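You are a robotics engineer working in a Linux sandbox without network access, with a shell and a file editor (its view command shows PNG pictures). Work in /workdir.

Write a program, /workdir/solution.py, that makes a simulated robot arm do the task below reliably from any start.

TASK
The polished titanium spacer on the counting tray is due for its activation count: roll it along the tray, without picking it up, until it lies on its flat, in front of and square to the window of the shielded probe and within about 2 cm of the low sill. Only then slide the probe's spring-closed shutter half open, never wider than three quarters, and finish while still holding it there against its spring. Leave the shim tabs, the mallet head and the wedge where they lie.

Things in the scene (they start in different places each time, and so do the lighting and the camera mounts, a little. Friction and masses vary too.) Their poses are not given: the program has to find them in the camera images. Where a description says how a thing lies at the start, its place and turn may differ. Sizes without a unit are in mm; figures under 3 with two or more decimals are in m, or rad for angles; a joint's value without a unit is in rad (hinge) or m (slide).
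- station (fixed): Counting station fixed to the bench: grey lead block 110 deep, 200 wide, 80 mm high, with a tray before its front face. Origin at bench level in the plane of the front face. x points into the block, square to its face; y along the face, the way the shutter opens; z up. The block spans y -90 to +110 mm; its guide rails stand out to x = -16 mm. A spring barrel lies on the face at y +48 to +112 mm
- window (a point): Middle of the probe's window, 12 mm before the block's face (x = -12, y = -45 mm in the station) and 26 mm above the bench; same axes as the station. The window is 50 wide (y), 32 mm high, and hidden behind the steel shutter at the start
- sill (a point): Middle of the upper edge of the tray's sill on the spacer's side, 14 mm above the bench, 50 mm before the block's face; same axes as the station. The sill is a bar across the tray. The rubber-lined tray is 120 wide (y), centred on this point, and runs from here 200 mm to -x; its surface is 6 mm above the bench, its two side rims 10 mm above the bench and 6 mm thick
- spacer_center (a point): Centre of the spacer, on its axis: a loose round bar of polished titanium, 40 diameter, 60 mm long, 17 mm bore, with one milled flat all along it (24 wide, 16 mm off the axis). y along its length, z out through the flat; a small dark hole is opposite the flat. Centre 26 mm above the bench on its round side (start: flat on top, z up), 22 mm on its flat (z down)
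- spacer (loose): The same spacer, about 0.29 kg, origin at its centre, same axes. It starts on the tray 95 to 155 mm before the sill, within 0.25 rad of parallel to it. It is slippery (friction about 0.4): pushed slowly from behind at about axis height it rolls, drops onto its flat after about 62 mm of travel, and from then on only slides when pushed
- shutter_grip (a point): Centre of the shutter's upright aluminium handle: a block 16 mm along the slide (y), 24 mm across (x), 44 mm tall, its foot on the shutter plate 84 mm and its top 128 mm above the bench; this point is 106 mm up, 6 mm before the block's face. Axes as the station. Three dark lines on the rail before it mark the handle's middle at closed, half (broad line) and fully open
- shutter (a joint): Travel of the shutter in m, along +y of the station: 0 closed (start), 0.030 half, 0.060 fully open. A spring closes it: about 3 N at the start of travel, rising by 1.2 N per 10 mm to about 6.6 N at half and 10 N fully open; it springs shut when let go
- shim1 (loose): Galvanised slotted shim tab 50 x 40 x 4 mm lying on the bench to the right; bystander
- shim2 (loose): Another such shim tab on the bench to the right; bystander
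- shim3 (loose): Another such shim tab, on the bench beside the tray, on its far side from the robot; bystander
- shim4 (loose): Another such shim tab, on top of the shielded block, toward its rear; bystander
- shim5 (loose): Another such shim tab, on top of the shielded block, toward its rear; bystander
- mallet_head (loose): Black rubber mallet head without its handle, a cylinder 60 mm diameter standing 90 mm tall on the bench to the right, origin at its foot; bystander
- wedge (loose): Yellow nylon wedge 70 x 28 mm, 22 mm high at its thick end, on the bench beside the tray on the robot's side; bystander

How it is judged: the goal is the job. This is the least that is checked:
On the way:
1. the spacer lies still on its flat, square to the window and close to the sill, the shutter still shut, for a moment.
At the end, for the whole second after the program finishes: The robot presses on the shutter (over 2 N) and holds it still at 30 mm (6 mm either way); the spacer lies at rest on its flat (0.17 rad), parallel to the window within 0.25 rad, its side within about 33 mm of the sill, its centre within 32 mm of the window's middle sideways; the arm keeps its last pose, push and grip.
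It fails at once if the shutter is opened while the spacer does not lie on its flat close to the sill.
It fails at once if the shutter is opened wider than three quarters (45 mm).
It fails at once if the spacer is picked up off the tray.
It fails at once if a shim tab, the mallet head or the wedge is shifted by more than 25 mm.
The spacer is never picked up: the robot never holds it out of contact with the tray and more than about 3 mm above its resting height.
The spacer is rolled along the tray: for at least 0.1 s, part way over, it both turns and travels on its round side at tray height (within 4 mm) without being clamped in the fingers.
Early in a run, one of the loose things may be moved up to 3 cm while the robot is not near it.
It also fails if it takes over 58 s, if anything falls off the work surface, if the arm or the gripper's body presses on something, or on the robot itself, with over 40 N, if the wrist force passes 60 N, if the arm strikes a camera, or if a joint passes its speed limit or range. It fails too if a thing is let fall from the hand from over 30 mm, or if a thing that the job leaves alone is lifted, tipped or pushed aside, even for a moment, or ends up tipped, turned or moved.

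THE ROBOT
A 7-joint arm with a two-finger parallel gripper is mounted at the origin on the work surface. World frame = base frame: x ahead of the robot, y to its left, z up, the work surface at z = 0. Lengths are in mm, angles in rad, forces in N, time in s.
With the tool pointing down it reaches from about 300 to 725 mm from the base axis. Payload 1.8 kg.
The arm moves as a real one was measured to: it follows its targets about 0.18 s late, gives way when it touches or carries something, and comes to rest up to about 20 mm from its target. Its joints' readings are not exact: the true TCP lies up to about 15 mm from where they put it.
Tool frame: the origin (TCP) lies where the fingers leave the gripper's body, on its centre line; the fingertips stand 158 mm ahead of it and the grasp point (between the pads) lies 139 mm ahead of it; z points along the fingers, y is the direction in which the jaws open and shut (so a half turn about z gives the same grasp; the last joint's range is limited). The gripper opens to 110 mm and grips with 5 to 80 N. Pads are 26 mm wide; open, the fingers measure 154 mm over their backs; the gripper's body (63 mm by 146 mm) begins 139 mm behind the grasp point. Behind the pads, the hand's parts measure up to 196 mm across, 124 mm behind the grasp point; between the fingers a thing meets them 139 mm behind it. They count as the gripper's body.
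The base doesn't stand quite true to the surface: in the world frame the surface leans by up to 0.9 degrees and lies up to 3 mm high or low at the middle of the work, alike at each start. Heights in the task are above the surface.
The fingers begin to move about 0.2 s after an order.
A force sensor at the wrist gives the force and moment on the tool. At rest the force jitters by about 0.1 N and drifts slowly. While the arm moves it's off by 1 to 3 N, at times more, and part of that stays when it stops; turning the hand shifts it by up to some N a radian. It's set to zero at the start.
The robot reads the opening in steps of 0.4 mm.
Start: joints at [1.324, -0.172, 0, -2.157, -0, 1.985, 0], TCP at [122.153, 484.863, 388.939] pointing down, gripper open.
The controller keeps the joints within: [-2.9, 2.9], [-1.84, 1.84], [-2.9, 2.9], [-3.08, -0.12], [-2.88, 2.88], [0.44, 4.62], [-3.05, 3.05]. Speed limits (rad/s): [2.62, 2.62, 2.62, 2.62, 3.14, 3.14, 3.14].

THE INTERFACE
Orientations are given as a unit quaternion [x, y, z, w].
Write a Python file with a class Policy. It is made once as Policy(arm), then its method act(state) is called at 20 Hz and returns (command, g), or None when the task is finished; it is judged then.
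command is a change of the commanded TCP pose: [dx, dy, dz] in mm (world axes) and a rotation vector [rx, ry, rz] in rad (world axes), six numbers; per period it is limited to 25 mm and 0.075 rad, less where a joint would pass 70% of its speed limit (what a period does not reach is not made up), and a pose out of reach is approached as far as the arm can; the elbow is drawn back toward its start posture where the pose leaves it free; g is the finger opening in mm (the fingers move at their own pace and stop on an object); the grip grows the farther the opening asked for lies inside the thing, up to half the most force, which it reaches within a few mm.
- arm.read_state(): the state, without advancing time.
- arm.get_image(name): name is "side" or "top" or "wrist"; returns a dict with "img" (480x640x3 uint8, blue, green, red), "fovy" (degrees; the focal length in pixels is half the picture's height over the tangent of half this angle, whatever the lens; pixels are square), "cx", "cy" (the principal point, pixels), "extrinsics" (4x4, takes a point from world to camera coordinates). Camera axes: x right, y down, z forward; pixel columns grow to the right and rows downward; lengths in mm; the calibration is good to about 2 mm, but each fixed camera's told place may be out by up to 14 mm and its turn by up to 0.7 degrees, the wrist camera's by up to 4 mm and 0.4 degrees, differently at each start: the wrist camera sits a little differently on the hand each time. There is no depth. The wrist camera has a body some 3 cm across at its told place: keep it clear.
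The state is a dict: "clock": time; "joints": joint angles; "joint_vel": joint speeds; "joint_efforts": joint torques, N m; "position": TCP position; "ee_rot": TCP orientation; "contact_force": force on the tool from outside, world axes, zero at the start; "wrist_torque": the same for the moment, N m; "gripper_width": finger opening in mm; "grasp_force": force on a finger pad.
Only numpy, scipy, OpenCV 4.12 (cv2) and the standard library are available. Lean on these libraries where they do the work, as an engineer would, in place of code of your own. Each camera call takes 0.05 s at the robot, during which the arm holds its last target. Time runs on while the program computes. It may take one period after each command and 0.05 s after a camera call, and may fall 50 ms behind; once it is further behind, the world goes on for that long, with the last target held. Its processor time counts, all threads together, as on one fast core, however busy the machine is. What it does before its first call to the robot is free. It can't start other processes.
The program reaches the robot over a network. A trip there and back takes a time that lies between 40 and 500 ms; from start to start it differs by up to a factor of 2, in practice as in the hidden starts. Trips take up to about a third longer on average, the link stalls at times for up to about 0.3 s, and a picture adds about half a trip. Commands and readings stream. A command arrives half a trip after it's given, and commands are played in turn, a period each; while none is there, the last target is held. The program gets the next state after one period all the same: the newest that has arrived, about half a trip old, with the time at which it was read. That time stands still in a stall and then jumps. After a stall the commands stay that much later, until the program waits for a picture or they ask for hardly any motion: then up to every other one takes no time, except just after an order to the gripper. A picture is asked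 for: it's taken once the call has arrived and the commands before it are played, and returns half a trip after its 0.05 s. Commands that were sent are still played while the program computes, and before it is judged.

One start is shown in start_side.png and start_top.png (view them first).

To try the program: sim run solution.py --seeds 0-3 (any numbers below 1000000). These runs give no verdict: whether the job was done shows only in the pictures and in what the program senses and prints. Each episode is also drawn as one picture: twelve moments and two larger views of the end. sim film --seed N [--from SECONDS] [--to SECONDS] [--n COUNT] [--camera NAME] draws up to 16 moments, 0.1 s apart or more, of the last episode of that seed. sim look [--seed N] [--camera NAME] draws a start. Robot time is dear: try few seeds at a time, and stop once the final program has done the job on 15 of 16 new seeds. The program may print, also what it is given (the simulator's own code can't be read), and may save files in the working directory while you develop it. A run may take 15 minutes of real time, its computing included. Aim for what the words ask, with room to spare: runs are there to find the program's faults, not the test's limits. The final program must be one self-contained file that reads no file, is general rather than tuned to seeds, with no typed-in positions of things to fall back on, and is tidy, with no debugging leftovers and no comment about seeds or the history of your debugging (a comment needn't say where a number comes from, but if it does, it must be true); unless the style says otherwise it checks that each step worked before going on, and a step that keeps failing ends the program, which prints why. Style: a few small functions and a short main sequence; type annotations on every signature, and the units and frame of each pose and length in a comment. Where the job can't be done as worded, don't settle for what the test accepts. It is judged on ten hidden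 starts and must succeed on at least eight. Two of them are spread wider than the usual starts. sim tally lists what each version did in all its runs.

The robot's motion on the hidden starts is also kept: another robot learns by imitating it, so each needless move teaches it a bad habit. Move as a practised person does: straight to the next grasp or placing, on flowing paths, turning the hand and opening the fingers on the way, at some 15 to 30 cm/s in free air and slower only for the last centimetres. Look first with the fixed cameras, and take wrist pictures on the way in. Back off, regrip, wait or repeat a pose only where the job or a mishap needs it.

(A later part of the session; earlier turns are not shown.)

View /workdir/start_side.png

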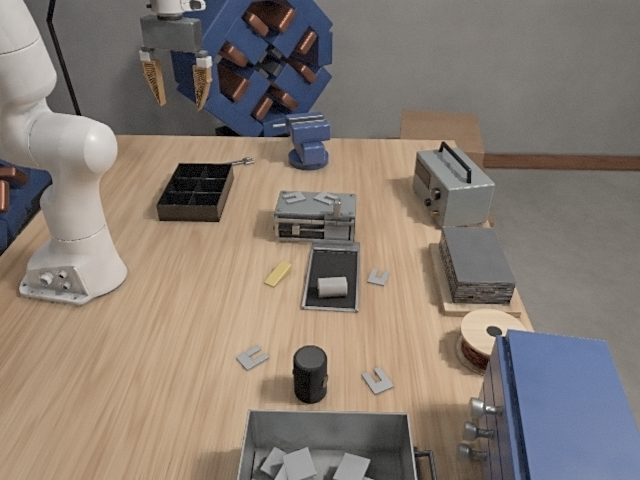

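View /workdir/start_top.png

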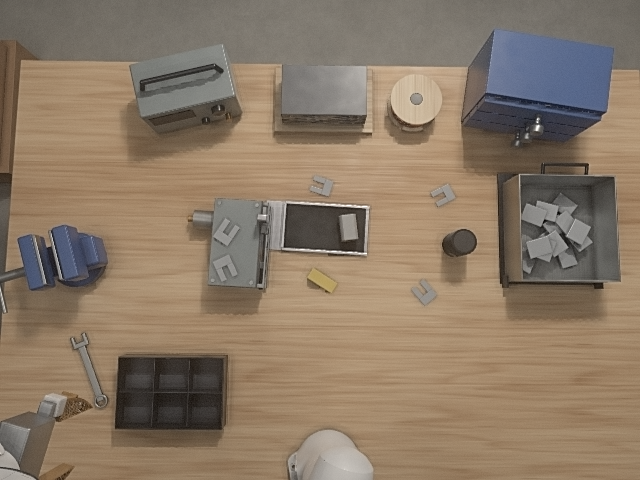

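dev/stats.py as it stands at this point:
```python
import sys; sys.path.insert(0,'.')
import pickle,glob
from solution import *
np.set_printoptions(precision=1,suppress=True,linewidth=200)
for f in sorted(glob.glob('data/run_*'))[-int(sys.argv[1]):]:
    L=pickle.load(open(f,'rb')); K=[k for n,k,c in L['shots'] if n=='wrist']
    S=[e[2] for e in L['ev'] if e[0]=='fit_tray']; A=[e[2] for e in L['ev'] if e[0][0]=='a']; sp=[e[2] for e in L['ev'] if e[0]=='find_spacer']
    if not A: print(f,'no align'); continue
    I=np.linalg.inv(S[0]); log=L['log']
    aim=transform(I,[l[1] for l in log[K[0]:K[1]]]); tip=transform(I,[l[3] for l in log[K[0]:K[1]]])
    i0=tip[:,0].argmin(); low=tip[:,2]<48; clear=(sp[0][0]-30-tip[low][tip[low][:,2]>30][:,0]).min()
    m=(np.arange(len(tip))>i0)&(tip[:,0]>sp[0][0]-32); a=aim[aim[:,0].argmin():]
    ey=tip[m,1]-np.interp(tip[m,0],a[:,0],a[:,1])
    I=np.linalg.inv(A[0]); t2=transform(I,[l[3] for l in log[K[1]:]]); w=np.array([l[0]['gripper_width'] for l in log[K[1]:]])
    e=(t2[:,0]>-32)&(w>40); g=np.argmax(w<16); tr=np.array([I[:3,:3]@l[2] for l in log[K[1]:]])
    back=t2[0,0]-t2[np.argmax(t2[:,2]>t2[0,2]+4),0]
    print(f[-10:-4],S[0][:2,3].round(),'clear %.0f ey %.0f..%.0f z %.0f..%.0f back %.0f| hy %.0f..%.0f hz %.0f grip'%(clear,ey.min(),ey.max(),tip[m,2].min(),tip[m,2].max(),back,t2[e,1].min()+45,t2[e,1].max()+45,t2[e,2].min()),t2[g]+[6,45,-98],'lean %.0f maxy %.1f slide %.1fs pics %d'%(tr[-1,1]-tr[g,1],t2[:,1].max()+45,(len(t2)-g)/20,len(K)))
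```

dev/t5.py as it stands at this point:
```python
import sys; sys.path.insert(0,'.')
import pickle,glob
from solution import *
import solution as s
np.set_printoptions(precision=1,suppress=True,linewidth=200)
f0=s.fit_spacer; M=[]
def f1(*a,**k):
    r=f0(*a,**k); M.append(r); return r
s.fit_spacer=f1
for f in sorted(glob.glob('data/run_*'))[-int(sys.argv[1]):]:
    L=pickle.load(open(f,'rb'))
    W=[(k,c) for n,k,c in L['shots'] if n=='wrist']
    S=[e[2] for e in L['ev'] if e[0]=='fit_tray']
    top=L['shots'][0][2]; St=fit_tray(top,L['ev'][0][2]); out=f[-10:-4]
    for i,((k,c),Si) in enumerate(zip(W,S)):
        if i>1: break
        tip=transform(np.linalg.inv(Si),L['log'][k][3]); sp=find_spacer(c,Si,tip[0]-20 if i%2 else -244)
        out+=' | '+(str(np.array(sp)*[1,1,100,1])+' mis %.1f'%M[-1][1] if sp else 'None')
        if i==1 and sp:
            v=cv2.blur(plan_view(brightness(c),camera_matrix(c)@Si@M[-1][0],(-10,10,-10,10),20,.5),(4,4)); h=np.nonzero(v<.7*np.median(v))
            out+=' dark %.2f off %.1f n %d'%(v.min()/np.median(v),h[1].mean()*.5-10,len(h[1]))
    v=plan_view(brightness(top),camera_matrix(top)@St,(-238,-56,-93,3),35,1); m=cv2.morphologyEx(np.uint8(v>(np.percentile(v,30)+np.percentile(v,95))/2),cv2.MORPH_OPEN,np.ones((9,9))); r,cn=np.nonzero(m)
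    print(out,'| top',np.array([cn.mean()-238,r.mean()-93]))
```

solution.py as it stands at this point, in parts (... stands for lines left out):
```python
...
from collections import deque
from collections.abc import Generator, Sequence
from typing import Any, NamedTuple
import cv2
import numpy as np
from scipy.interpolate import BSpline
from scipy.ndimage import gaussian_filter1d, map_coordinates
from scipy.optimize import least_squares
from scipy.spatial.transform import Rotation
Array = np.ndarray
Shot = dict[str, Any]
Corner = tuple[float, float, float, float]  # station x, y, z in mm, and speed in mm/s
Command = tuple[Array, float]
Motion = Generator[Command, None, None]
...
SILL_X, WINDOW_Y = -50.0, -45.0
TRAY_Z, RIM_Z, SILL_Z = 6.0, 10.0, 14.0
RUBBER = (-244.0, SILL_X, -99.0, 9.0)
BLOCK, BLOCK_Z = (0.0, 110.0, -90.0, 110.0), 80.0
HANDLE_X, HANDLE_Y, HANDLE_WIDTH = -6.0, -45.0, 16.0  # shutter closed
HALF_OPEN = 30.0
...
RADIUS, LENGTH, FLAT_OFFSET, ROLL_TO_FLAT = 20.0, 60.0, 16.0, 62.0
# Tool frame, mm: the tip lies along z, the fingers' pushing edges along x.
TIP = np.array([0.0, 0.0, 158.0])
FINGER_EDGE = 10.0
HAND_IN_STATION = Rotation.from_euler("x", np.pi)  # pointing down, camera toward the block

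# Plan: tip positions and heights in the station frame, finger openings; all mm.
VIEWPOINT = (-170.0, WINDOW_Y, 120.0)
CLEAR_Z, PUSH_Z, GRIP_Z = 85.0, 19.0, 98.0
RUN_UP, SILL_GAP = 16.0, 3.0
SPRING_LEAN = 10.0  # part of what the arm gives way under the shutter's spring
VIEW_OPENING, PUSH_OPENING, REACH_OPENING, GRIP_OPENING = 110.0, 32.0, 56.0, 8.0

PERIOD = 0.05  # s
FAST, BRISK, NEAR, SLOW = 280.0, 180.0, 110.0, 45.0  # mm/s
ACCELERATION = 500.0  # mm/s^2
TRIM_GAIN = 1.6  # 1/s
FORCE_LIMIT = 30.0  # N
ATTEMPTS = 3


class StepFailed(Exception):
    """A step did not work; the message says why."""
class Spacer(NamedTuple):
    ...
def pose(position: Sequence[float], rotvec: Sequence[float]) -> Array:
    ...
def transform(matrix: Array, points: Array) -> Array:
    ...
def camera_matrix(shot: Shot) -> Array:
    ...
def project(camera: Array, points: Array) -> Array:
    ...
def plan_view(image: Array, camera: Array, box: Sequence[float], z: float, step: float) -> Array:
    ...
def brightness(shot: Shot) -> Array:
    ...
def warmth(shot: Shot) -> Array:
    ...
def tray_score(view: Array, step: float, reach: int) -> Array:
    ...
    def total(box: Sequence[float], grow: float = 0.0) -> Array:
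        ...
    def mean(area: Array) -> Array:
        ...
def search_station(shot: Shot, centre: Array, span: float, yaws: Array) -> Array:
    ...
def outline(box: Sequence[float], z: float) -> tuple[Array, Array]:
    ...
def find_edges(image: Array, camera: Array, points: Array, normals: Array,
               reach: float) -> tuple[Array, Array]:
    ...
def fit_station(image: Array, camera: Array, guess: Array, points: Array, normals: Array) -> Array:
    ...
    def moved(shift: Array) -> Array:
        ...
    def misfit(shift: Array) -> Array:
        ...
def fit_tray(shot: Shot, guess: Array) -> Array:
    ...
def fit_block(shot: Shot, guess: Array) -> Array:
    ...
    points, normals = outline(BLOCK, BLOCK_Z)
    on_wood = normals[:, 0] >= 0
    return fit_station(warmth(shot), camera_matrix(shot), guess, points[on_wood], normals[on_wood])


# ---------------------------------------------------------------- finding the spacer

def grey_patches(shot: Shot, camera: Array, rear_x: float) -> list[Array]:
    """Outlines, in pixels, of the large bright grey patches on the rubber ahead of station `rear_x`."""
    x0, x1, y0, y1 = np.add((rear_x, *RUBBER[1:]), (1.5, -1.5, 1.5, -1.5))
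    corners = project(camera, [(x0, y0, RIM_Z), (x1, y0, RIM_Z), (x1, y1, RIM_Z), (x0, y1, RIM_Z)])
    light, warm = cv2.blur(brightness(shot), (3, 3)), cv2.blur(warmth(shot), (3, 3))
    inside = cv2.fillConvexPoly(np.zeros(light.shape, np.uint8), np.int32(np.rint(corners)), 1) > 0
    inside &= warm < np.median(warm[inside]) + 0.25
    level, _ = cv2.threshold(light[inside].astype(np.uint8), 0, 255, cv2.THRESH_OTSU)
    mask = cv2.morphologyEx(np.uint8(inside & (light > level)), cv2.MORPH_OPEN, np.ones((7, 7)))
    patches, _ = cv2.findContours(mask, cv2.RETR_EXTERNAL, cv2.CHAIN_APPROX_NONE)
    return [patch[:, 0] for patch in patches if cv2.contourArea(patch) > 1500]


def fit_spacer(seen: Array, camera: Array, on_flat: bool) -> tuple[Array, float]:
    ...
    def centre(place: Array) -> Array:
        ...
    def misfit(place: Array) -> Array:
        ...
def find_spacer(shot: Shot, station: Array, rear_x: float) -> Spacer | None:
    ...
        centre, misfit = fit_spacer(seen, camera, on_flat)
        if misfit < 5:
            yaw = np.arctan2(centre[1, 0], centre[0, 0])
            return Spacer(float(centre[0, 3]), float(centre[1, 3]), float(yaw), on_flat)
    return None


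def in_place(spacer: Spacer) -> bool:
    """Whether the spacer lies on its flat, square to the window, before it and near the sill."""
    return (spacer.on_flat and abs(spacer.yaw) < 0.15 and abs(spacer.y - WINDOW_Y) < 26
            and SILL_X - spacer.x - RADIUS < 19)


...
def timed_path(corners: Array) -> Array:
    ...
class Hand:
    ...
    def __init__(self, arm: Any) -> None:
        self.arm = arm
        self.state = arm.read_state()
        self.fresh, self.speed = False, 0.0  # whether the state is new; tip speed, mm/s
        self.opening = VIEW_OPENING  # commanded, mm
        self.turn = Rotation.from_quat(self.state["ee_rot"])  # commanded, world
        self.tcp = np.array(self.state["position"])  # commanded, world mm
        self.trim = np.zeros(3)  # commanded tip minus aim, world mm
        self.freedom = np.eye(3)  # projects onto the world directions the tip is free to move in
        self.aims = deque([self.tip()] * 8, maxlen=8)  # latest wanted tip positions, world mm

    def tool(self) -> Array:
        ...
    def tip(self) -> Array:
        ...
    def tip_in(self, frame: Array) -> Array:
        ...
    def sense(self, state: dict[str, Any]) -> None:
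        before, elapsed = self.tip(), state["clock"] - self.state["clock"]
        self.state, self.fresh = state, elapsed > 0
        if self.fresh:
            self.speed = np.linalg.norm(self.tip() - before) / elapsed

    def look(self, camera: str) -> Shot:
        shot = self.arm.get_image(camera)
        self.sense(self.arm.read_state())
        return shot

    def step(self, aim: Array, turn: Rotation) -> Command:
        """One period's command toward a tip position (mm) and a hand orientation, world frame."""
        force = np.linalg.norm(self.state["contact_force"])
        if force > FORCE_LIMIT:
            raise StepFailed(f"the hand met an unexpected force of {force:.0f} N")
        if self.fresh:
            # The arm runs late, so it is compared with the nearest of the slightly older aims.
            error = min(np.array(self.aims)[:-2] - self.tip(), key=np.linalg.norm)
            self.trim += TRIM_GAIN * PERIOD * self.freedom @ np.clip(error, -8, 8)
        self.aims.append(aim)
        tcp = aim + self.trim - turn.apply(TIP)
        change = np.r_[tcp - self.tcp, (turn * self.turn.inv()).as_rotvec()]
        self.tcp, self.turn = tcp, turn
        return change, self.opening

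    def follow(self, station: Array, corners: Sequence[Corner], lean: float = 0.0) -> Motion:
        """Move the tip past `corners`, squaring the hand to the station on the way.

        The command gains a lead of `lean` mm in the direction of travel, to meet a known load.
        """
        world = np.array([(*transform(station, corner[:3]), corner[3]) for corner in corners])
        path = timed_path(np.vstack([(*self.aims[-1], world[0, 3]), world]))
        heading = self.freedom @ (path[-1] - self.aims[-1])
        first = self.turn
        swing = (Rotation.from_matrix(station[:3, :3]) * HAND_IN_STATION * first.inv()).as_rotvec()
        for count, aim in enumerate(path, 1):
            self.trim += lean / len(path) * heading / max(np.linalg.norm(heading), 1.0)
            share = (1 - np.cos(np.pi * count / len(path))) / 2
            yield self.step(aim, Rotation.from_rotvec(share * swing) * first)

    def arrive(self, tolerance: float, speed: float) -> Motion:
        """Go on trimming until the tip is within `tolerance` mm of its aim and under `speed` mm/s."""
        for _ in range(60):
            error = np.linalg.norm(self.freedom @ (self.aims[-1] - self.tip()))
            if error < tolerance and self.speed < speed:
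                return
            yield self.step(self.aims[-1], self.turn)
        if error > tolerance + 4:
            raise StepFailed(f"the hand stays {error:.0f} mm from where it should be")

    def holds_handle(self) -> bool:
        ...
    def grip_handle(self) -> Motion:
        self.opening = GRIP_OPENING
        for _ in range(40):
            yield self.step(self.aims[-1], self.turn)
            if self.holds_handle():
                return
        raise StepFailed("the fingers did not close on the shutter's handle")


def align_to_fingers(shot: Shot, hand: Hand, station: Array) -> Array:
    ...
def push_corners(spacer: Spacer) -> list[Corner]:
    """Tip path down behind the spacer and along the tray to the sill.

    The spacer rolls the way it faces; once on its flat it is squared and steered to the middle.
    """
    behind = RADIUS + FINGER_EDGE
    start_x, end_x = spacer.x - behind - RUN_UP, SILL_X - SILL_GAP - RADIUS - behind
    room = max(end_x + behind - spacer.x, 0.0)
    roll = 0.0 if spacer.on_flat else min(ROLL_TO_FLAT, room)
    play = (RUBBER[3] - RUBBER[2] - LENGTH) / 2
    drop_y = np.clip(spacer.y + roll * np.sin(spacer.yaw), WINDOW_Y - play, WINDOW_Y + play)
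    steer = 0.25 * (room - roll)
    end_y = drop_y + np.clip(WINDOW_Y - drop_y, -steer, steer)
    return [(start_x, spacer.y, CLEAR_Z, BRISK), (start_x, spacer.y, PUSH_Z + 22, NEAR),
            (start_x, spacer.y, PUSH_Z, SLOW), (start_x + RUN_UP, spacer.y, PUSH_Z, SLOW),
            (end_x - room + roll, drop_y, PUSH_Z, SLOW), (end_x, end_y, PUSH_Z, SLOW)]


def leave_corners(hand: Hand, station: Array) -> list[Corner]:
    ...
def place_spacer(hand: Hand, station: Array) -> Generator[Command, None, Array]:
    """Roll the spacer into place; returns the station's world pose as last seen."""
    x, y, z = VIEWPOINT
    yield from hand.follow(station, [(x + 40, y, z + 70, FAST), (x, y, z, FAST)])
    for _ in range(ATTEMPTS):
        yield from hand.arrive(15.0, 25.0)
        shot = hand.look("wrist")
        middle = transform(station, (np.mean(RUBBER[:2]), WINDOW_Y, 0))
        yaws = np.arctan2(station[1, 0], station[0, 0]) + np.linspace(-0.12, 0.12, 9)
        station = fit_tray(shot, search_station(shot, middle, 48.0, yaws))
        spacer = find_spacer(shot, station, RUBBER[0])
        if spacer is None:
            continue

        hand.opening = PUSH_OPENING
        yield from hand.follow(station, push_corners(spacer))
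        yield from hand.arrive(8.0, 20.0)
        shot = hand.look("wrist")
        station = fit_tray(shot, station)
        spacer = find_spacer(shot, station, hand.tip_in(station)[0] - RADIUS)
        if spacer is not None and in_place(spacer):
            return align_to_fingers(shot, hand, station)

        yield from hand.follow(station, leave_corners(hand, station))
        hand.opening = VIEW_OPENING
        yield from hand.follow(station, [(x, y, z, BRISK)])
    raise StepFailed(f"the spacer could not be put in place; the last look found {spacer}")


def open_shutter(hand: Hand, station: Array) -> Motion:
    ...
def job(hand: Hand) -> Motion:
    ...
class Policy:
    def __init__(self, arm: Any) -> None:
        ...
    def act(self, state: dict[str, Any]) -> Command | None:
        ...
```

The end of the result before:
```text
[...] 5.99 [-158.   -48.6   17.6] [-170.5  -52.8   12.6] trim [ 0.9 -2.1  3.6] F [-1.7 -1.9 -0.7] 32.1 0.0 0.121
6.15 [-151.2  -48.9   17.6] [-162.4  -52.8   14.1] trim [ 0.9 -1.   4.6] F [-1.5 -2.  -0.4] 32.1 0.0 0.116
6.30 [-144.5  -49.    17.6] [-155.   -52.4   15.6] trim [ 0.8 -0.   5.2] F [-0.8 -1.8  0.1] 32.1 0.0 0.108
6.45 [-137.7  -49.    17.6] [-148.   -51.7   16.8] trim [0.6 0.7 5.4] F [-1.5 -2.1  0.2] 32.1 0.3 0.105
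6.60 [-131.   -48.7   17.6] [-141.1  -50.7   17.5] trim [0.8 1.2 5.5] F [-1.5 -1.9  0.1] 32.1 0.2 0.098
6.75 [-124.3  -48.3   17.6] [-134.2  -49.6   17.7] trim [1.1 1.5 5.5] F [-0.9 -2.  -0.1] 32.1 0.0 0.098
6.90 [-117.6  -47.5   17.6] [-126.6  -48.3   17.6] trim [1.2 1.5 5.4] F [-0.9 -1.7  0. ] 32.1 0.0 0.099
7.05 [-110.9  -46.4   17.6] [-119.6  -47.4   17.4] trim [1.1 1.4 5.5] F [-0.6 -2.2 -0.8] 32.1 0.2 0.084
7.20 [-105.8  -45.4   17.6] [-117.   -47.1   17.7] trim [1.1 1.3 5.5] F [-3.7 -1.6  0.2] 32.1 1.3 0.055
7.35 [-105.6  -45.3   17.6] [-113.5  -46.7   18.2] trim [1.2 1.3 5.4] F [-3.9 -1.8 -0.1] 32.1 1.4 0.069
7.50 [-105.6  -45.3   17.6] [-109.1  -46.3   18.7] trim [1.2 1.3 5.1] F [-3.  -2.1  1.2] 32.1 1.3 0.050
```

```bash
cd /workdir; python3 - <<'E'
s=open('solution.py').read()
def R(a,b):
    global s
    assert a in s,a
    s=s.replace(a,b)
R('''        if self.fresh:
            # The arm runs late, so it is compared with the nearest of the slightly older aims.
            error = min(np.array(self.aims)[:-2] - self.tip(), key=np.linalg.norm)
            self.trim += TRIM_GAIN * PERIOD * self.freedom @ np.clip(error, -8, 8)
''','')
R('''    def step(self''','''    def correct(self, aim: Array, top_speed: float) -> None:
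        """Trim toward a world position (mm), unless the tip is too fast (mm/s) for its error to tell."""
        if self.fresh and self.speed < top_speed:
            self.trim += TRIM_GAIN * PERIOD * self.freedom @ np.clip(aim - self.tip(), -8, 8)

    def step(self''')
R('''        for count, aim in enumerate(path, 1):
''','''        for count, aim in enumerate(path, 1):
            # The arm runs late by a varying time, so only its distance from the path counts.
            nearest = np.linalg.norm(np.array(self.aims) - self.tip(), axis=1).argmin()
            self.correct(self.aims[nearest], 2 * SLOW)
''')
R('''                return
            yield self.step(self.aims[-1], self.turn)
        if error''','''                return
            self.correct(self.aims[-1], SLOW / 2)
            yield self.step(self.aims[-1], self.turn)
        if error''')
R("deque([self.tip()] * 8, maxlen=8)  # latest wanted tip positions, world mm","deque([self.tip()], maxlen=20)  # the last second's wanted tip positions, world mm")
R("TRIM_GAIN = 1.6","TRIM_GAIN = 1.8")
R("85.0, 19.0, 98.0","85.0, 20.0, 100.0"); R("SPRING_LEAN = 10.0","SPRING_LEAN = 15.0"); R("steer = 0.25","steer = 0.35"); R("WINDOW_Y) < 26","WINDOW_Y) < 28")
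R("16.0, 3.0","16.0, 2.0"); R("hand.arrive(8.0, 20.0)","hand.arrive(9.0, 20.0)")
open('solution.py','w').write(s)
E
cat solution.py dev/tail.py > dev/dbg.py; sim run dev/dbg.py --seeds 4,8,9,12,13,14,15,16 | grep -v -e fit_ -e drawn; python3 dev/stats.py 8; python3 dev/t5.py 8
```

```text
seed 4: ran (14.24 s, 0.21 s of it while the program computed)
  peaks (forces smoothed over 0.04 s; joint_speed as a share of its limit): {'wrist_N': 7.25, 'joint_speed': 0.23}
  printed:
    t=3.6 spacer gap 102.0 y -2.9 yaw -0.135 flat False
    t=7.9 spacer gap 7.7 y -4.2 yaw 0.022 flat True
        align_to_fingers [591.4  58.    1.9] [ 1.279 -0.018 -0.003] tip [-109.7   -0.8   17. ]
        align_to_fingers [ 5.915e+02  5.800e+01 -2.000e-01] [ 1.276 -0.016 -0.01 ] tip [ -2.1  30.  101. ]
    /workdir/data/run_1799216693748715169.pkl F [ 7.1 -1.3 -1.3] grip 40.1 14.0
seed 8: ran (12.32 s, 0.18 s of it while the program computed)
  peaks (forces smoothed over 0.04 s; joint_speed as a share of its limit): {'wrist_N': 7.6, 'joint_speed': 0.29}
  printed:
    t=3.4 spacer gap 85.5 y -2.5 yaw -0.044 flat False
    t=7.3 spacer gap 7.6 y -3.7 yaw 0.018 flat True
        align_to_fingers [478.8 139.8   6.8] [ 1.768 -0.018  0.013] tip [-107.3   -1.8   20.2]
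        align_to_fingers [480.7 140.7   3.5] [ 1.766 -0.018  0.011] tip [ -3.3  30.9 106.2]
    /workdir/data/run_1799216691164509353.pkl F [ 8.9  1.2 -2.7] grip 39.9 14.0
seed 9: ran (13.9 s, 0.28 s of it while the program computed)
  peaks (forces smoothed over 0.04 s; joint_speed as a share of its limit): {'wrist_N': 8.36, 'joint_speed': 0.28}
  printed:
    t=3.7 spacer gap 91.7 y 8.8 yaw 0.193 flat False
    t=8.1 spacer gap 9.4 y 15.6 yaw 0.014 flat True
        align_to_fingers [591.1 114.6   7.9] [1.761 0.003 0.016] tip [-109.4   14.7   19.6]
        align_to_fingers [590.6 114.3   3. ] [ 1.761 -0.002 -0.003] tip [ -6.5  29.9 102.6]
    /workdir/data/run_1799216694662149092.pkl F [ 6.4  4.9 -4.1] grip 40.0 14.0
seed 12: ran (13.78 s, 0.18 s of it while the program computed)
  peaks (forces smoothed over 0.04 s; joint_speed as a share of its limit): {'wrist_N': 7.78, 'joint_speed': 0.22}
  printed:
    t=3.3 spacer gap 119.2 y -6.1 yaw -0.242 flat False
    t=8.0 spacer gap 8.0 y -6.3 yaw 0.013 flat True
        align_to_fingers [497.9  68.    7.5] [ 1.343e+00 -1.000e-03 -5.000e-03] tip [-109.9   -7.4   18.4]
        align_to_fingers [498.9  68.5   4.9] [ 1.339e+00  1.000e-03 -3.000e-03] tip [-4.6 30.3 99. ]
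    /workdir/data/run_1799216693997182706.pkl F [ 6.7 -1.8 -2.9] grip 40.0 14.0
seed 13: ran (15.27 s, 0.25 s of it while the program computed)
  peaks (forces smoothed over 0.04 s; joint_speed as a share of its limit): {'wrist_N': 7.3, 'joint_speed': 0.22}
  printed:
    t=3.8 spacer gap 131.3 y 8.5 yaw -0.239 flat False
    t=9.3 spacer gap 9.3 y 0.5 yaw 0.011 flat True
        align_to_fingers [638.7 125.1   8.2] [ 1.4   -0.017  0.015] tip [-109.3   -4.2   19.6]
        align_to_fingers [640.8 125.3   4.1] [ 1.397 -0.014 -0.002] tip [  0.8  31.3 103.2]
    /workdir/data/run_1799216722250981433.pkl F [ 7.4 -1.4 -0.5] grip 40.1 14.0
seed 14: ran (18.55 s, 0.28 s of it while the program computed)
  peaks (forces smoothed over 0.04 s; joint_speed as a share of its limit): {'wrist_N': 2.31, 'joint_speed': 0.31}
  printed:
    t=3.7 spacer gap 101.0 y 0.2 yaw 0.047 flat False
    t=9.8 spacer gap 12.3 y 3.5 yaw 0.012 flat True
    t=13.5 spacer gap 10.5 y 2.9 yaw 0.016 flat True
    Stopped: the spacer could not be put in place; the last look found None.
    /workdir/data/run_1799216732102468767.pkl F [ 0.1 -0.6  0.4] grip 0.0 110.0
seed 15: ran (14.15 s, 0.3 s of it while the program computed)
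  peaks (forces smoothed over 0.04 s; joint_speed as a share of its limit): {'wrist_N': 7.29, 'joint_speed': 0.22}
  printed:
    t=3.4 spacer gap 103.1 y -8.1 yaw -0.110 flat False
    t=7.9 spacer gap 7.9 y -4.1 yaw -0.004 flat True
        align_to_fingers [568.5 107.2   8.6] [ 1.25  -0.012  0.009] tip [-1.083e+02  1.000e-01  1.950e+01]
        align_to_fingers [567.9 106.7   5.2] [ 1.245 -0.005 -0.008] tip [ -4.1  29.6 102.3]
    /workdir/data/run_1799216728045108483.pkl F [ 6.8 -2.4 -1. ] grip 40.0 14.0
seed 16: ran (14.96 s, 0.16 s of it while the program computed)
  peaks (forces smoothed over 0.04 s; joint_speed as a share of its limit): {'wrist_N': 7.67, 'joint_speed': 0.27}
  printed:
    t=3.8 spacer gap 101.5 y -11.4 yaw 0.160 flat False
    t=8.4 spacer gap 14.5 y -2.5 yaw 0.012 flat True
        align_to_fingers [544.7 -21.5   7. ] [ 1.46  -0.029  0.007] tip [-110.1    0.3   20.2]
        align_to_fingers [544.4 -21.8   3.8] [ 1.459 -0.004 -0.01 ] tip [ -4.5  31.1 104.3]
    /workdir/data/run_1799216725182174261.pkl F [ 7.7  0.9 -1.5] grip 39.9 14.0
8 run
509353 [426. 178.] clear 15 ey -5..0 z 16..21 back 17| hy 1..5 hz 102 grip [3.2 2.5 4.3] lean 14 maxy 28.8 slide 1.3s pics 3
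715169 [561. 117.] clear 15 ey -2..2 z 19..22 back 13| hy -4..-1 hz 98 grip [ 4.2 -1.6 -0.1] lean 25 maxy 29.8 slide 2.2s pics 3
182706 [466. 125.] clear 15 ey -2..2 z 18..23 back 14| hy -1..2 hz 96 grip [ 1.7 -1.4 -1.7] lean 20 maxy 29.1 slide 1.9s pics 3
149092 [538. 153.] clear 18 ey -6..2 z 16..21 back 11| hy -10..-3 hz 97 grip [ 0.9  0.  -1.2] lean 15 maxy 30.6 slide 1.3s pics 3
981433 [606. 179.] clear 16 ey -2..4 z 19..23 back 7| hy -2..1 hz 97 grip [ 8.6 -2.5 -0.3] lean 24 maxy 29.2 slide 2.1s pics 3
174261 [504.  30.] clear 14 ey -8..3 z 16..23 back 8| hy -1..4 hz 99 grip [ 3.  -1.6  2.1] lean 20 maxy 29.0 slide 1.9s pics 3
108483 [538. 168.] clear 16 ey -1..3 z 19..23 back 14| hy -2..2 hz 97 grip [ 2.7 -2.  -0.3] lean 23 maxy 29.7 slide 2.1s pics 3
data/run_1799216732102468767.pkl no align
509353 | [-155.5  -47.5   -4.4    0. ] mis 1.8 | [-77.6 -48.7   1.8   1. ] mis 0.6 dark 0.33 off 1.8 n 196 | top [-154.6  -46.7]
715169 | [-172.   -47.9  -13.5    0. ] mis 1.9 | [-77.7 -49.2   2.2   1. ] mis 0.5 dark 0.38 off 0.0 n 186 | top [-170.8  -48. ]
182706 | [-189.2  -51.1  -24.2    0. ] mis 3.2 | [-78.  -51.3   1.3   1. ] mis 1.6 dark 0.43 off 0.6 n 172 | top [-187.1  -50.8]
149092 | [-161.7  -36.2   19.3    0. ] mis 1.4 | [-79.4 -29.4   1.4   1. ] mis 2.3 dark 0.47 off 1.3 n 165 | top [-160.1  -37.1]
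981433 | [-201.3  -36.5  -23.9    0. ] mis 0.9 | [-79.3 -44.5   1.1   1. ] mis 2.1 dark 0.50 off 0.3 n 167 | top [-200.   -36.7]
174261 | [-171.5  -56.4   16.     0. ] mis 2.9 | [-84.5 -47.5   1.2   1. ] mis 1.5 dark 0.50 off 2.7 n 171 | top [-169.6  -55.7]
108483 | [-173.1  -53.1  -11.     0. ] mis 2.2 | [-77.9 -49.1  -0.4   1. ] mis 0.5 dark 0.48 off 1.7 n 162 | top [-172.7  -53.4]
468767 | [-171.   -44.8    4.7    0. ] mis 2.5 | None | top [-168.8  -45.1]
```

```bash
cd /workdir; cat > dev/t6.py <<'E'
import sys; sys.path.insert(0,'.')
import pickle,glob
from solution import *
O=[]
for f in sorted(glob.glob('data/run_*'))[-int(sys.argv[1]):]:
    L=pickle.load(open(f,'rb'))
    W=[(k,c) for n,k,c in L['shots'] if n=='wrist']
    S=[e[2] for e in L['ev'] if e[0]=='fit_tray']; sp=[e[2] for e in L['ev'] if e[0]=='find_spacer']
    for i,((k,c),Si) in enumerate(zip(W[:2],S)):
        tip=transform(np.linalg.inv(Si),L['log'][k][3]); C=camera_matrix(c)@Si; im=cv2.resize(c['img'],None,fx=2,fy=2)
        for p in grey_patches(c,C,tip[0]-20 if i else -244): cv2.polylines(im,[p*2],True,(0,0,255))
        u,v=(2*project(C,[-80,-45,22] if i else [*sp[0][:2],26])).astype(int); O.append(im[v-130:v+130,u-200:u+200])
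cv2.imwrite('dev/o.png',np.vstack([np.hstack(O[i:i+4]) for i in range(0,len(O),4)]))
E
python3 dev/t6.py 8
```

View /workdir/dev/o.png

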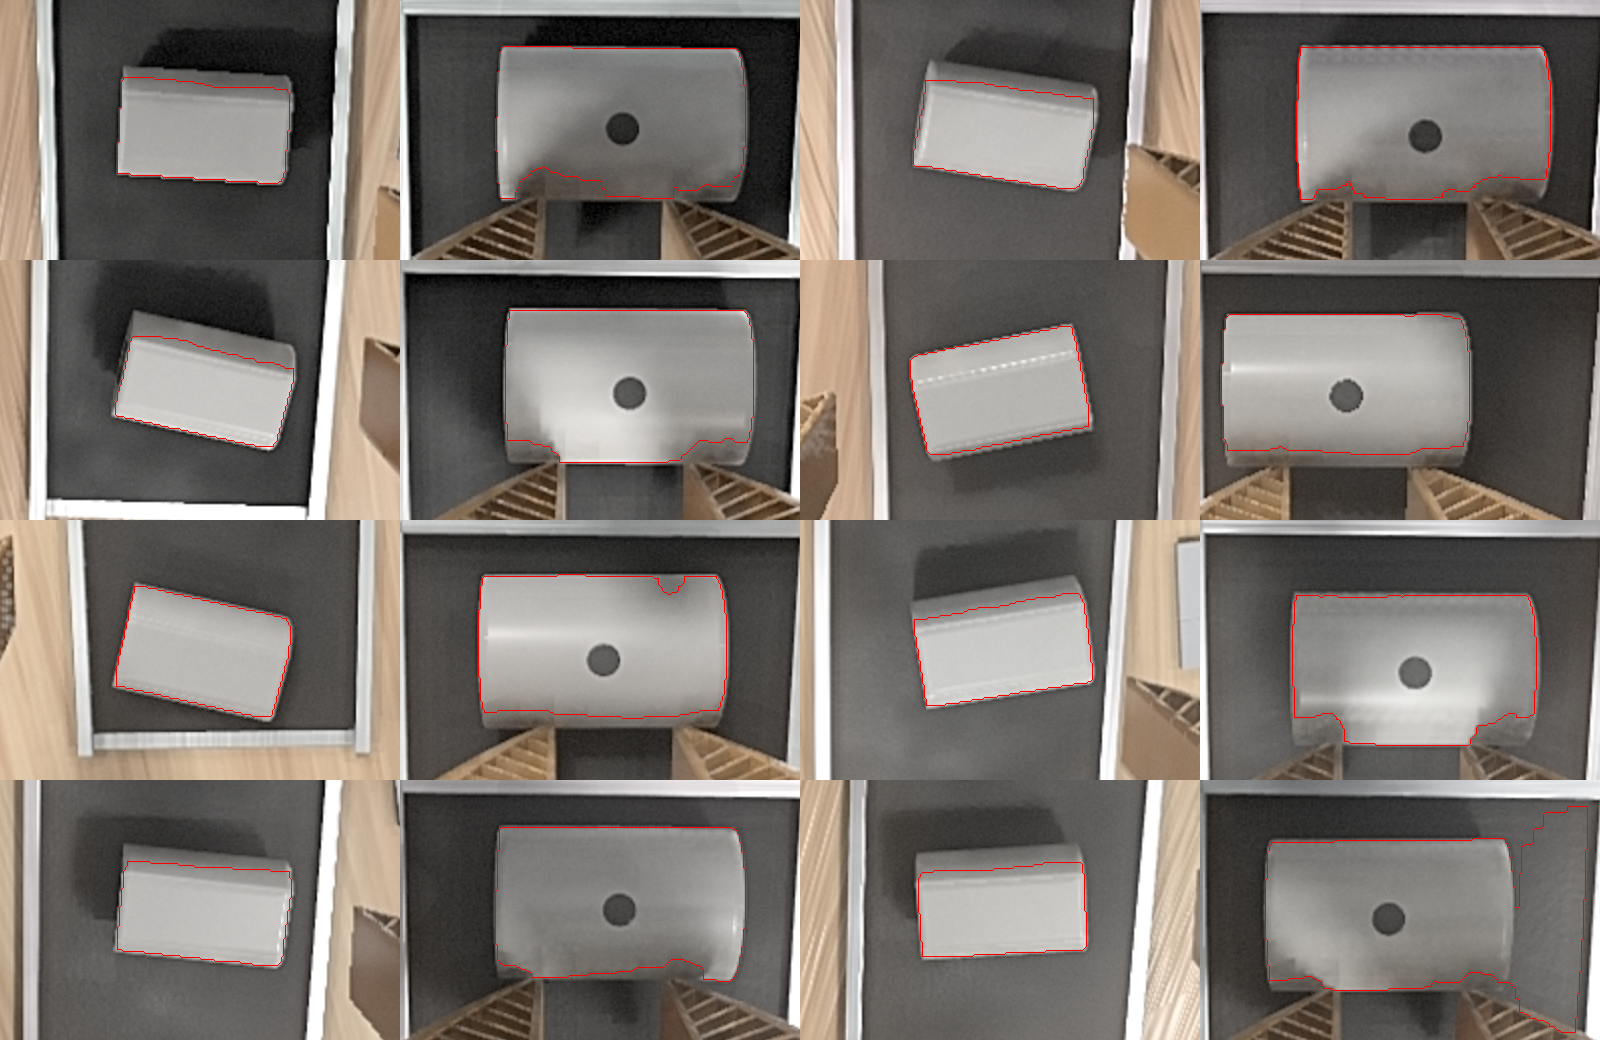

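```bash
cd /workdir; python3 - <<'E'
s=open('solution.py').read()
a=s.index("def grey_patches"); b=s.index("def in_place")
s=s[:a]+'''def tray_picture(shot: Shot, camera: Array, rear_x: float) -> Array:
    """Log brightness, with the fingers and all but the rubber ahead of station `rear_x` painted dark."""
    x0, x1, y0, y1 = np.add((rear_x, *RUBBER[1:]), (1, -1, 1, -1))
    corners = project(camera, [(x0, y0, RIM_Z), (x1, y0, RIM_Z), (x1, y1, RIM_Z), (x0, y1, RIM_Z)])
    light, warm = np.log(brightness(shot) + 10), cv2.blur(warmth(shot), (3, 3))
    keep = cv2.fillConvexPoly(np.zeros(light.shape, np.uint8), np.int32(np.rint(corners)), 1) > 0
    keep &= warm < np.median(warm[keep]) + 0.3
    light[~keep] = np.percentile(light[keep], 25)
    return light


def match_silhouette(light: Array, camera: Array, guess: Array, on_flat: bool) -> tuple[float, Array]:
    """Slide the spacer's silhouette about a station pose; returns the best edge contrast and its pose."""
    turn = np.linspace(0, 2 * np.pi, 36, endpoint=False)
    up = np.minimum(RADIUS * np.sin(turn), FLAT_OFFSET) * (-1 if on_flat else 1)
    ends = [np.c_[RADIUS * np.cos(turn), np.full_like(up, y), up] for y in (-LENGTH / 2, LENGTH / 2)]
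    half, reach = 90, 20  # pixels
    middle = project(camera, guess[:3, 3])
    hull = cv2.convexHull(np.int32(np.rint(project(camera @ guess, np.vstack(ends)) - middle + half)))
    mask = cv2.fillConvexPoly(np.zeros((2 * half + 1,) * 2, np.float32), hull, 1)
    kernel = mask - cv2.GaussianBlur(mask, (0, 0), 2.5)
    window = cv2.getRectSubPix(light, (2 * (half + reach) + 1,) * 2, tuple(middle))
    _, score, _, pixel = cv2.minMaxLoc(cv2.matchTemplate(window, kernel, cv2.TM_CCORR))
    level = camera @ guess[:, (0, 1, 3)]
    shift = np.linalg.solve(level, np.r_[middle + pixel - reach, 1])
    return score / kernel.clip(0).sum(), guess @ pose((*shift[:2] / shift[2], 0), (0, 0, 0))


def hole_on_top(light: Array, camera: Array, centre: Array) -> bool:
    """Whether the dark hole is on the top line of a spacer with this station pose (z up)."""
    top = cv2.blur(plan_view(light, camera @ centre, (-10, 10, -10, 10), RADIUS, 0.5), (4, 4))
    depth = np.median(top) - top.min()
    _, columns = np.nonzero(top <= top.min() + depth / 2)
    return bool(depth > 0.3 and abs(columns.mean() * 0.5 - 10) < 4)


def find_spacer(shot: Shot, station: Array, rear_x: float) -> Spacer | None:
    """The spacer, if it is to be seen on the rubber ahead of station `rear_x`."""
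    camera = camera_matrix(shot) @ station
    light = tray_picture(shot, camera, rear_x)
    view = plan_view(light, camera, RUBBER, TRAY_Z + RADIUS, 1.0)
    _, _, _, (column, row) = cv2.minMaxLoc(cv2.blur(view, (int(2 * RADIUS), int(LENGTH))))
    for on_flat in (True, False):
        place = (RUBBER[0] + column, RUBBER[2] + row, TRAY_Z + (FLAT_OFFSET if on_flat else RADIUS))
        matches = [match_silhouette(light, camera, pose(place, (0, 0, yaw)), on_flat)
                   for yaw in np.linspace(-0.6, 0.6, 41)]
        contrast, centre = max(matches, key=lambda match: match[0])
        if contrast > 0.25 and hole_on_top(light, camera, centre) == on_flat:
            yaw = np.arctan2(centre[1, 0], centre[0, 0])
            return Spacer(float(centre[0, 3]), float(centre[1, 3]), float(yaw), on_flat)
    return None


'''+s[b:]
open('solution.py','w').write(s)
E
cat > dev/t5.py <<'E'
import sys; sys.path.insert(0,'.')
import pickle,glob,time
from solution import *
import solution as s
np.set_printoptions(precision=1,suppress=True,linewidth=200)
f0=s.match_silhouette; M=[]
def f1(*a,**k):
    r=f0(*a,**k); M.append(r); return r
s.match_silhouette=f1; O=[]
for f in sorted(glob.glob('data/run_*'))[-int(sys.argv[1]):]:
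    L=pickle.load(open(f,'rb'))
    W=[(k,c) for n,k,c in L['shots'] if n=='wrist']
    S=[e[2] for e in L['ev'] if e[0]=='fit_tray']
    top=L['shots'][0][2]; St=fit_tray(top,L['ev'][0][2]); out=f[-10:-4]
    for i,((k,c),Si) in enumerate(zip(W[:2],S)):
        tip=transform(np.linalg.inv(Si),L['log'][k][3]); t=time.time(); sp=find_spacer(c,Si,tip[0]-20 if i%2 else -244); t=time.time()-t
        sc,C=max(M[-41:],key=lambda m:m[0]); cam=camera_matrix(c)@Si@C
        out+=' | '+(str(np.array(sp)*[1,1,100,1]) if sp else 'None')+' c %.2f'%sc
        v=cv2.blur(plan_view(np.log(brightness(c)+10),cam,(-10,10,-10,10),20,.5),(4,4)); d=np.median(v)-v.min(); h=np.nonzero(v<=v.min()+d/2)
        out+=' depth %.2f'%d+(' off %.1f push %.1f'%(h[1].mean()*.5-10,C[0,3]-tip[0]) if i else ' %.2fs'%t)
        a=np.linspace(0,6.3,40); P=np.vstack([np.c_[20*np.cos(a),0*a+y,np.minimum(20*np.sin(a),16)*(-1 if i else 1)] for y in(-30,30)])
        im=c['img'].copy(); cv2.polylines(im,[cv2.convexHull(np.int32(np.rint(project(cam,P))))],True,(0,0,255)); u,v=project(cam,[0,0,0]).astype(int); O.append(im[v-60:v+60,u-95:u+95])
    v=plan_view(brightness(top),camera_matrix(top)@St,(-238,-56,-93,3),35,1); m=cv2.morphologyEx(np.uint8(v>(np.percentile(v,30)+np.percentile(v,95))/2),cv2.MORPH_OPEN,np.ones((9,9))); r,cn=np.nonzero(m)
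    print(out,'| top',np.array([cn.mean()-238,r.mean()-93]))
O+=[O[0]*0]*(-len(O)%8)
cv2.imwrite('dev/o.png',np.vstack([np.hstack(O[i:i+8]) for i in range(0,len(O),8)]))
E
python3 dev/t5.py 22
```

View /workdir/dev/o.png

```text
663148 | [-187.   -46.8   -6.     0. ] c 0.84 depth 0.15 0.38s | [-83.6 -42.1   0.    1. ] c 0.63 depth 0.63 off 1.5 push 29.4 | top [-186.5  -47. ]
252596 | [-156.8  -36.5   12.     0. ] c 1.07 depth 0.06 0.41s | [-83.  -34.1   3.    1. ] c 0.98 depth 0.80 off 1.1 push 29.1 | top [-154.5  -36.5]
073958 | [-200.7  -46.5  -18.     0. ] c 1.15 depth 0.17 0.38s | [-73.5 -44.    0.    1. ] c 1.46 depth 0.74 off 0.5 push 31.1 | top [-197.4  -48.8]
173529 | [-169.6  -40.2  -21.     0. ] c 1.26 depth 0.06 0.36s | [-80.5 -46.1   0.    1. ] c 1.34 depth 0.89 off 1.0 push 27.8 | top [-168.3  -40.8]
860202 | [-169.6  -47.9  -15.     0. ] c 0.64 depth 0.02 0.41s | None c 0.19 depth 0.88 off -6.6 push 39.6 | top [-170.8  -48. ]
708236 | [-203.   -48.2  -21.     0. ] c 1.06 depth 0.05 0.42s | [-72.  -45.6   0.    1. ] c 1.40 depth 0.96 off 0.7 push 34.0 | top [-200.7  -48. ]
382239 | [-188.  -38.   15.    0.] c 1.02 depth 0.27 0.42s | [-73.5 -42.    3.    1. ] c 1.26 depth 0.81 off 0.2 push 30.0 | top [-187.4  -38.3]
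529605 | [-146.2  -42.7   -9.     0. ] c 1.06 depth 0.04 0.45s | [-81.5 -47.    0.    1. ] c 1.17 depth 0.91 off 0.4 push 30.2 | top [-146.1  -42.9]
466802 | [-202.9  -47.5  -24.     0. ] c 1.07 depth 0.05 0.42s | [-74.  -45.6   0.    1. ] c 1.39 depth 0.91 off 1.0 push 34.0 | top [-200.7  -48. ]
670525 | [-169.6  -47.9  -15.     0. ] c 0.64 depth 0.02 0.41s | None c 0.18 depth 0.91 off -7.0 push 40.3 | top [-170.8  -48. ]
164383 | [-153.3  -47.4   -6.     0. ] c 1.15 depth 0.15 0.41s | [-78.5 -48.6   0.    1. ] c 1.14 depth 1.03 off 1.9 push 29.5 | top [-154.6  -46.7]
249773 | [-174.8  -52.7   18.     0. ] c 1.07 depth 0.23 0.38s | [-75.5 -37.1   0.    1. ] c 1.02 depth 0.82 off 1.0 push 28.5 | top [-173.4  -52.6]
455425 | [-162.6  -36.2   21.     0. ] c 0.61 depth 0.07 0.42s | [-81.5 -28.1   3.    1. ] c 0.64 depth 0.64 off 2.1 push 30.6 | top [-160.1  -37.1]
488767 | [-196.8  -37.1  -18.     0. ] c 1.01 depth 0.02 0.42s | [-80.5 -45.1   0.    1. ] c 1.11 depth 1.06 off 0.4 push 27.6 | top [-198.3  -36.6]
509353 | [-153.2  -47.7   -6.     0. ] c 1.31 depth 0.03 0.41s | [-78.  -49.1   0.    1. ] c 1.18 depth 1.00 off 2.1 push 29.3 | top [-154.6  -46.7]
715169 | [-169.7  -48.2  -15.     0. ] c 0.64 depth 0.02 0.39s | [-78.  -50.1   0.    1. ] c 0.71 depth 0.87 off 0.3 push 31.7 | top [-170.8  -48. ]
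182706 | [-184.8  -51.1  -18.     0. ] c 0.93 depth 0.01 0.46s | [-78.5 -51.5   0.    1. ] c 0.97 depth 0.82 off 1.2 push 31.4 | top [-187.1  -50.8]
149092 | [-161.8  -36.5   21.     0. ] c 0.61 depth 0.05 0.50s | [-80.  -29.6   3.    1. ] c 0.63 depth 0.68 off 1.9 push 29.3 | top [-160.1  -37.1]
981433 | [-201.2  -36.2  -27.     0. ] c 0.78 depth 0.06 0.43s | [-80.1 -44.5   0.    1. ] c 0.64 depth 0.67 off 1.1 push 29.2 | top [-200.   -36.7]
174261 | [-168.   -56.1   18.     0. ] c 0.55 depth 0.02 0.42s | [-84.5 -47.5   0.    1. ] c 0.43 depth 0.64 off 2.7 push 25.5 | top [-169.6  -55.7]
108483 | [-171.5  -53.2   -9.     0. ] c 0.51 depth 0.04 0.41s | [-78.1 -48.4   0.    1. ] c 0.54 depth 0.64 off 1.8 push 30.2 | top [-172.7  -53.4]
468767 | [-166.9  -44.1   12.     0. ] c 0.54 depth 0.02 0.40s | [-81.1 -41.    3.    1. ] c 0.52 depth 0.68 off 2.3 push 28.8 | top [-168.8  -45.1]
```

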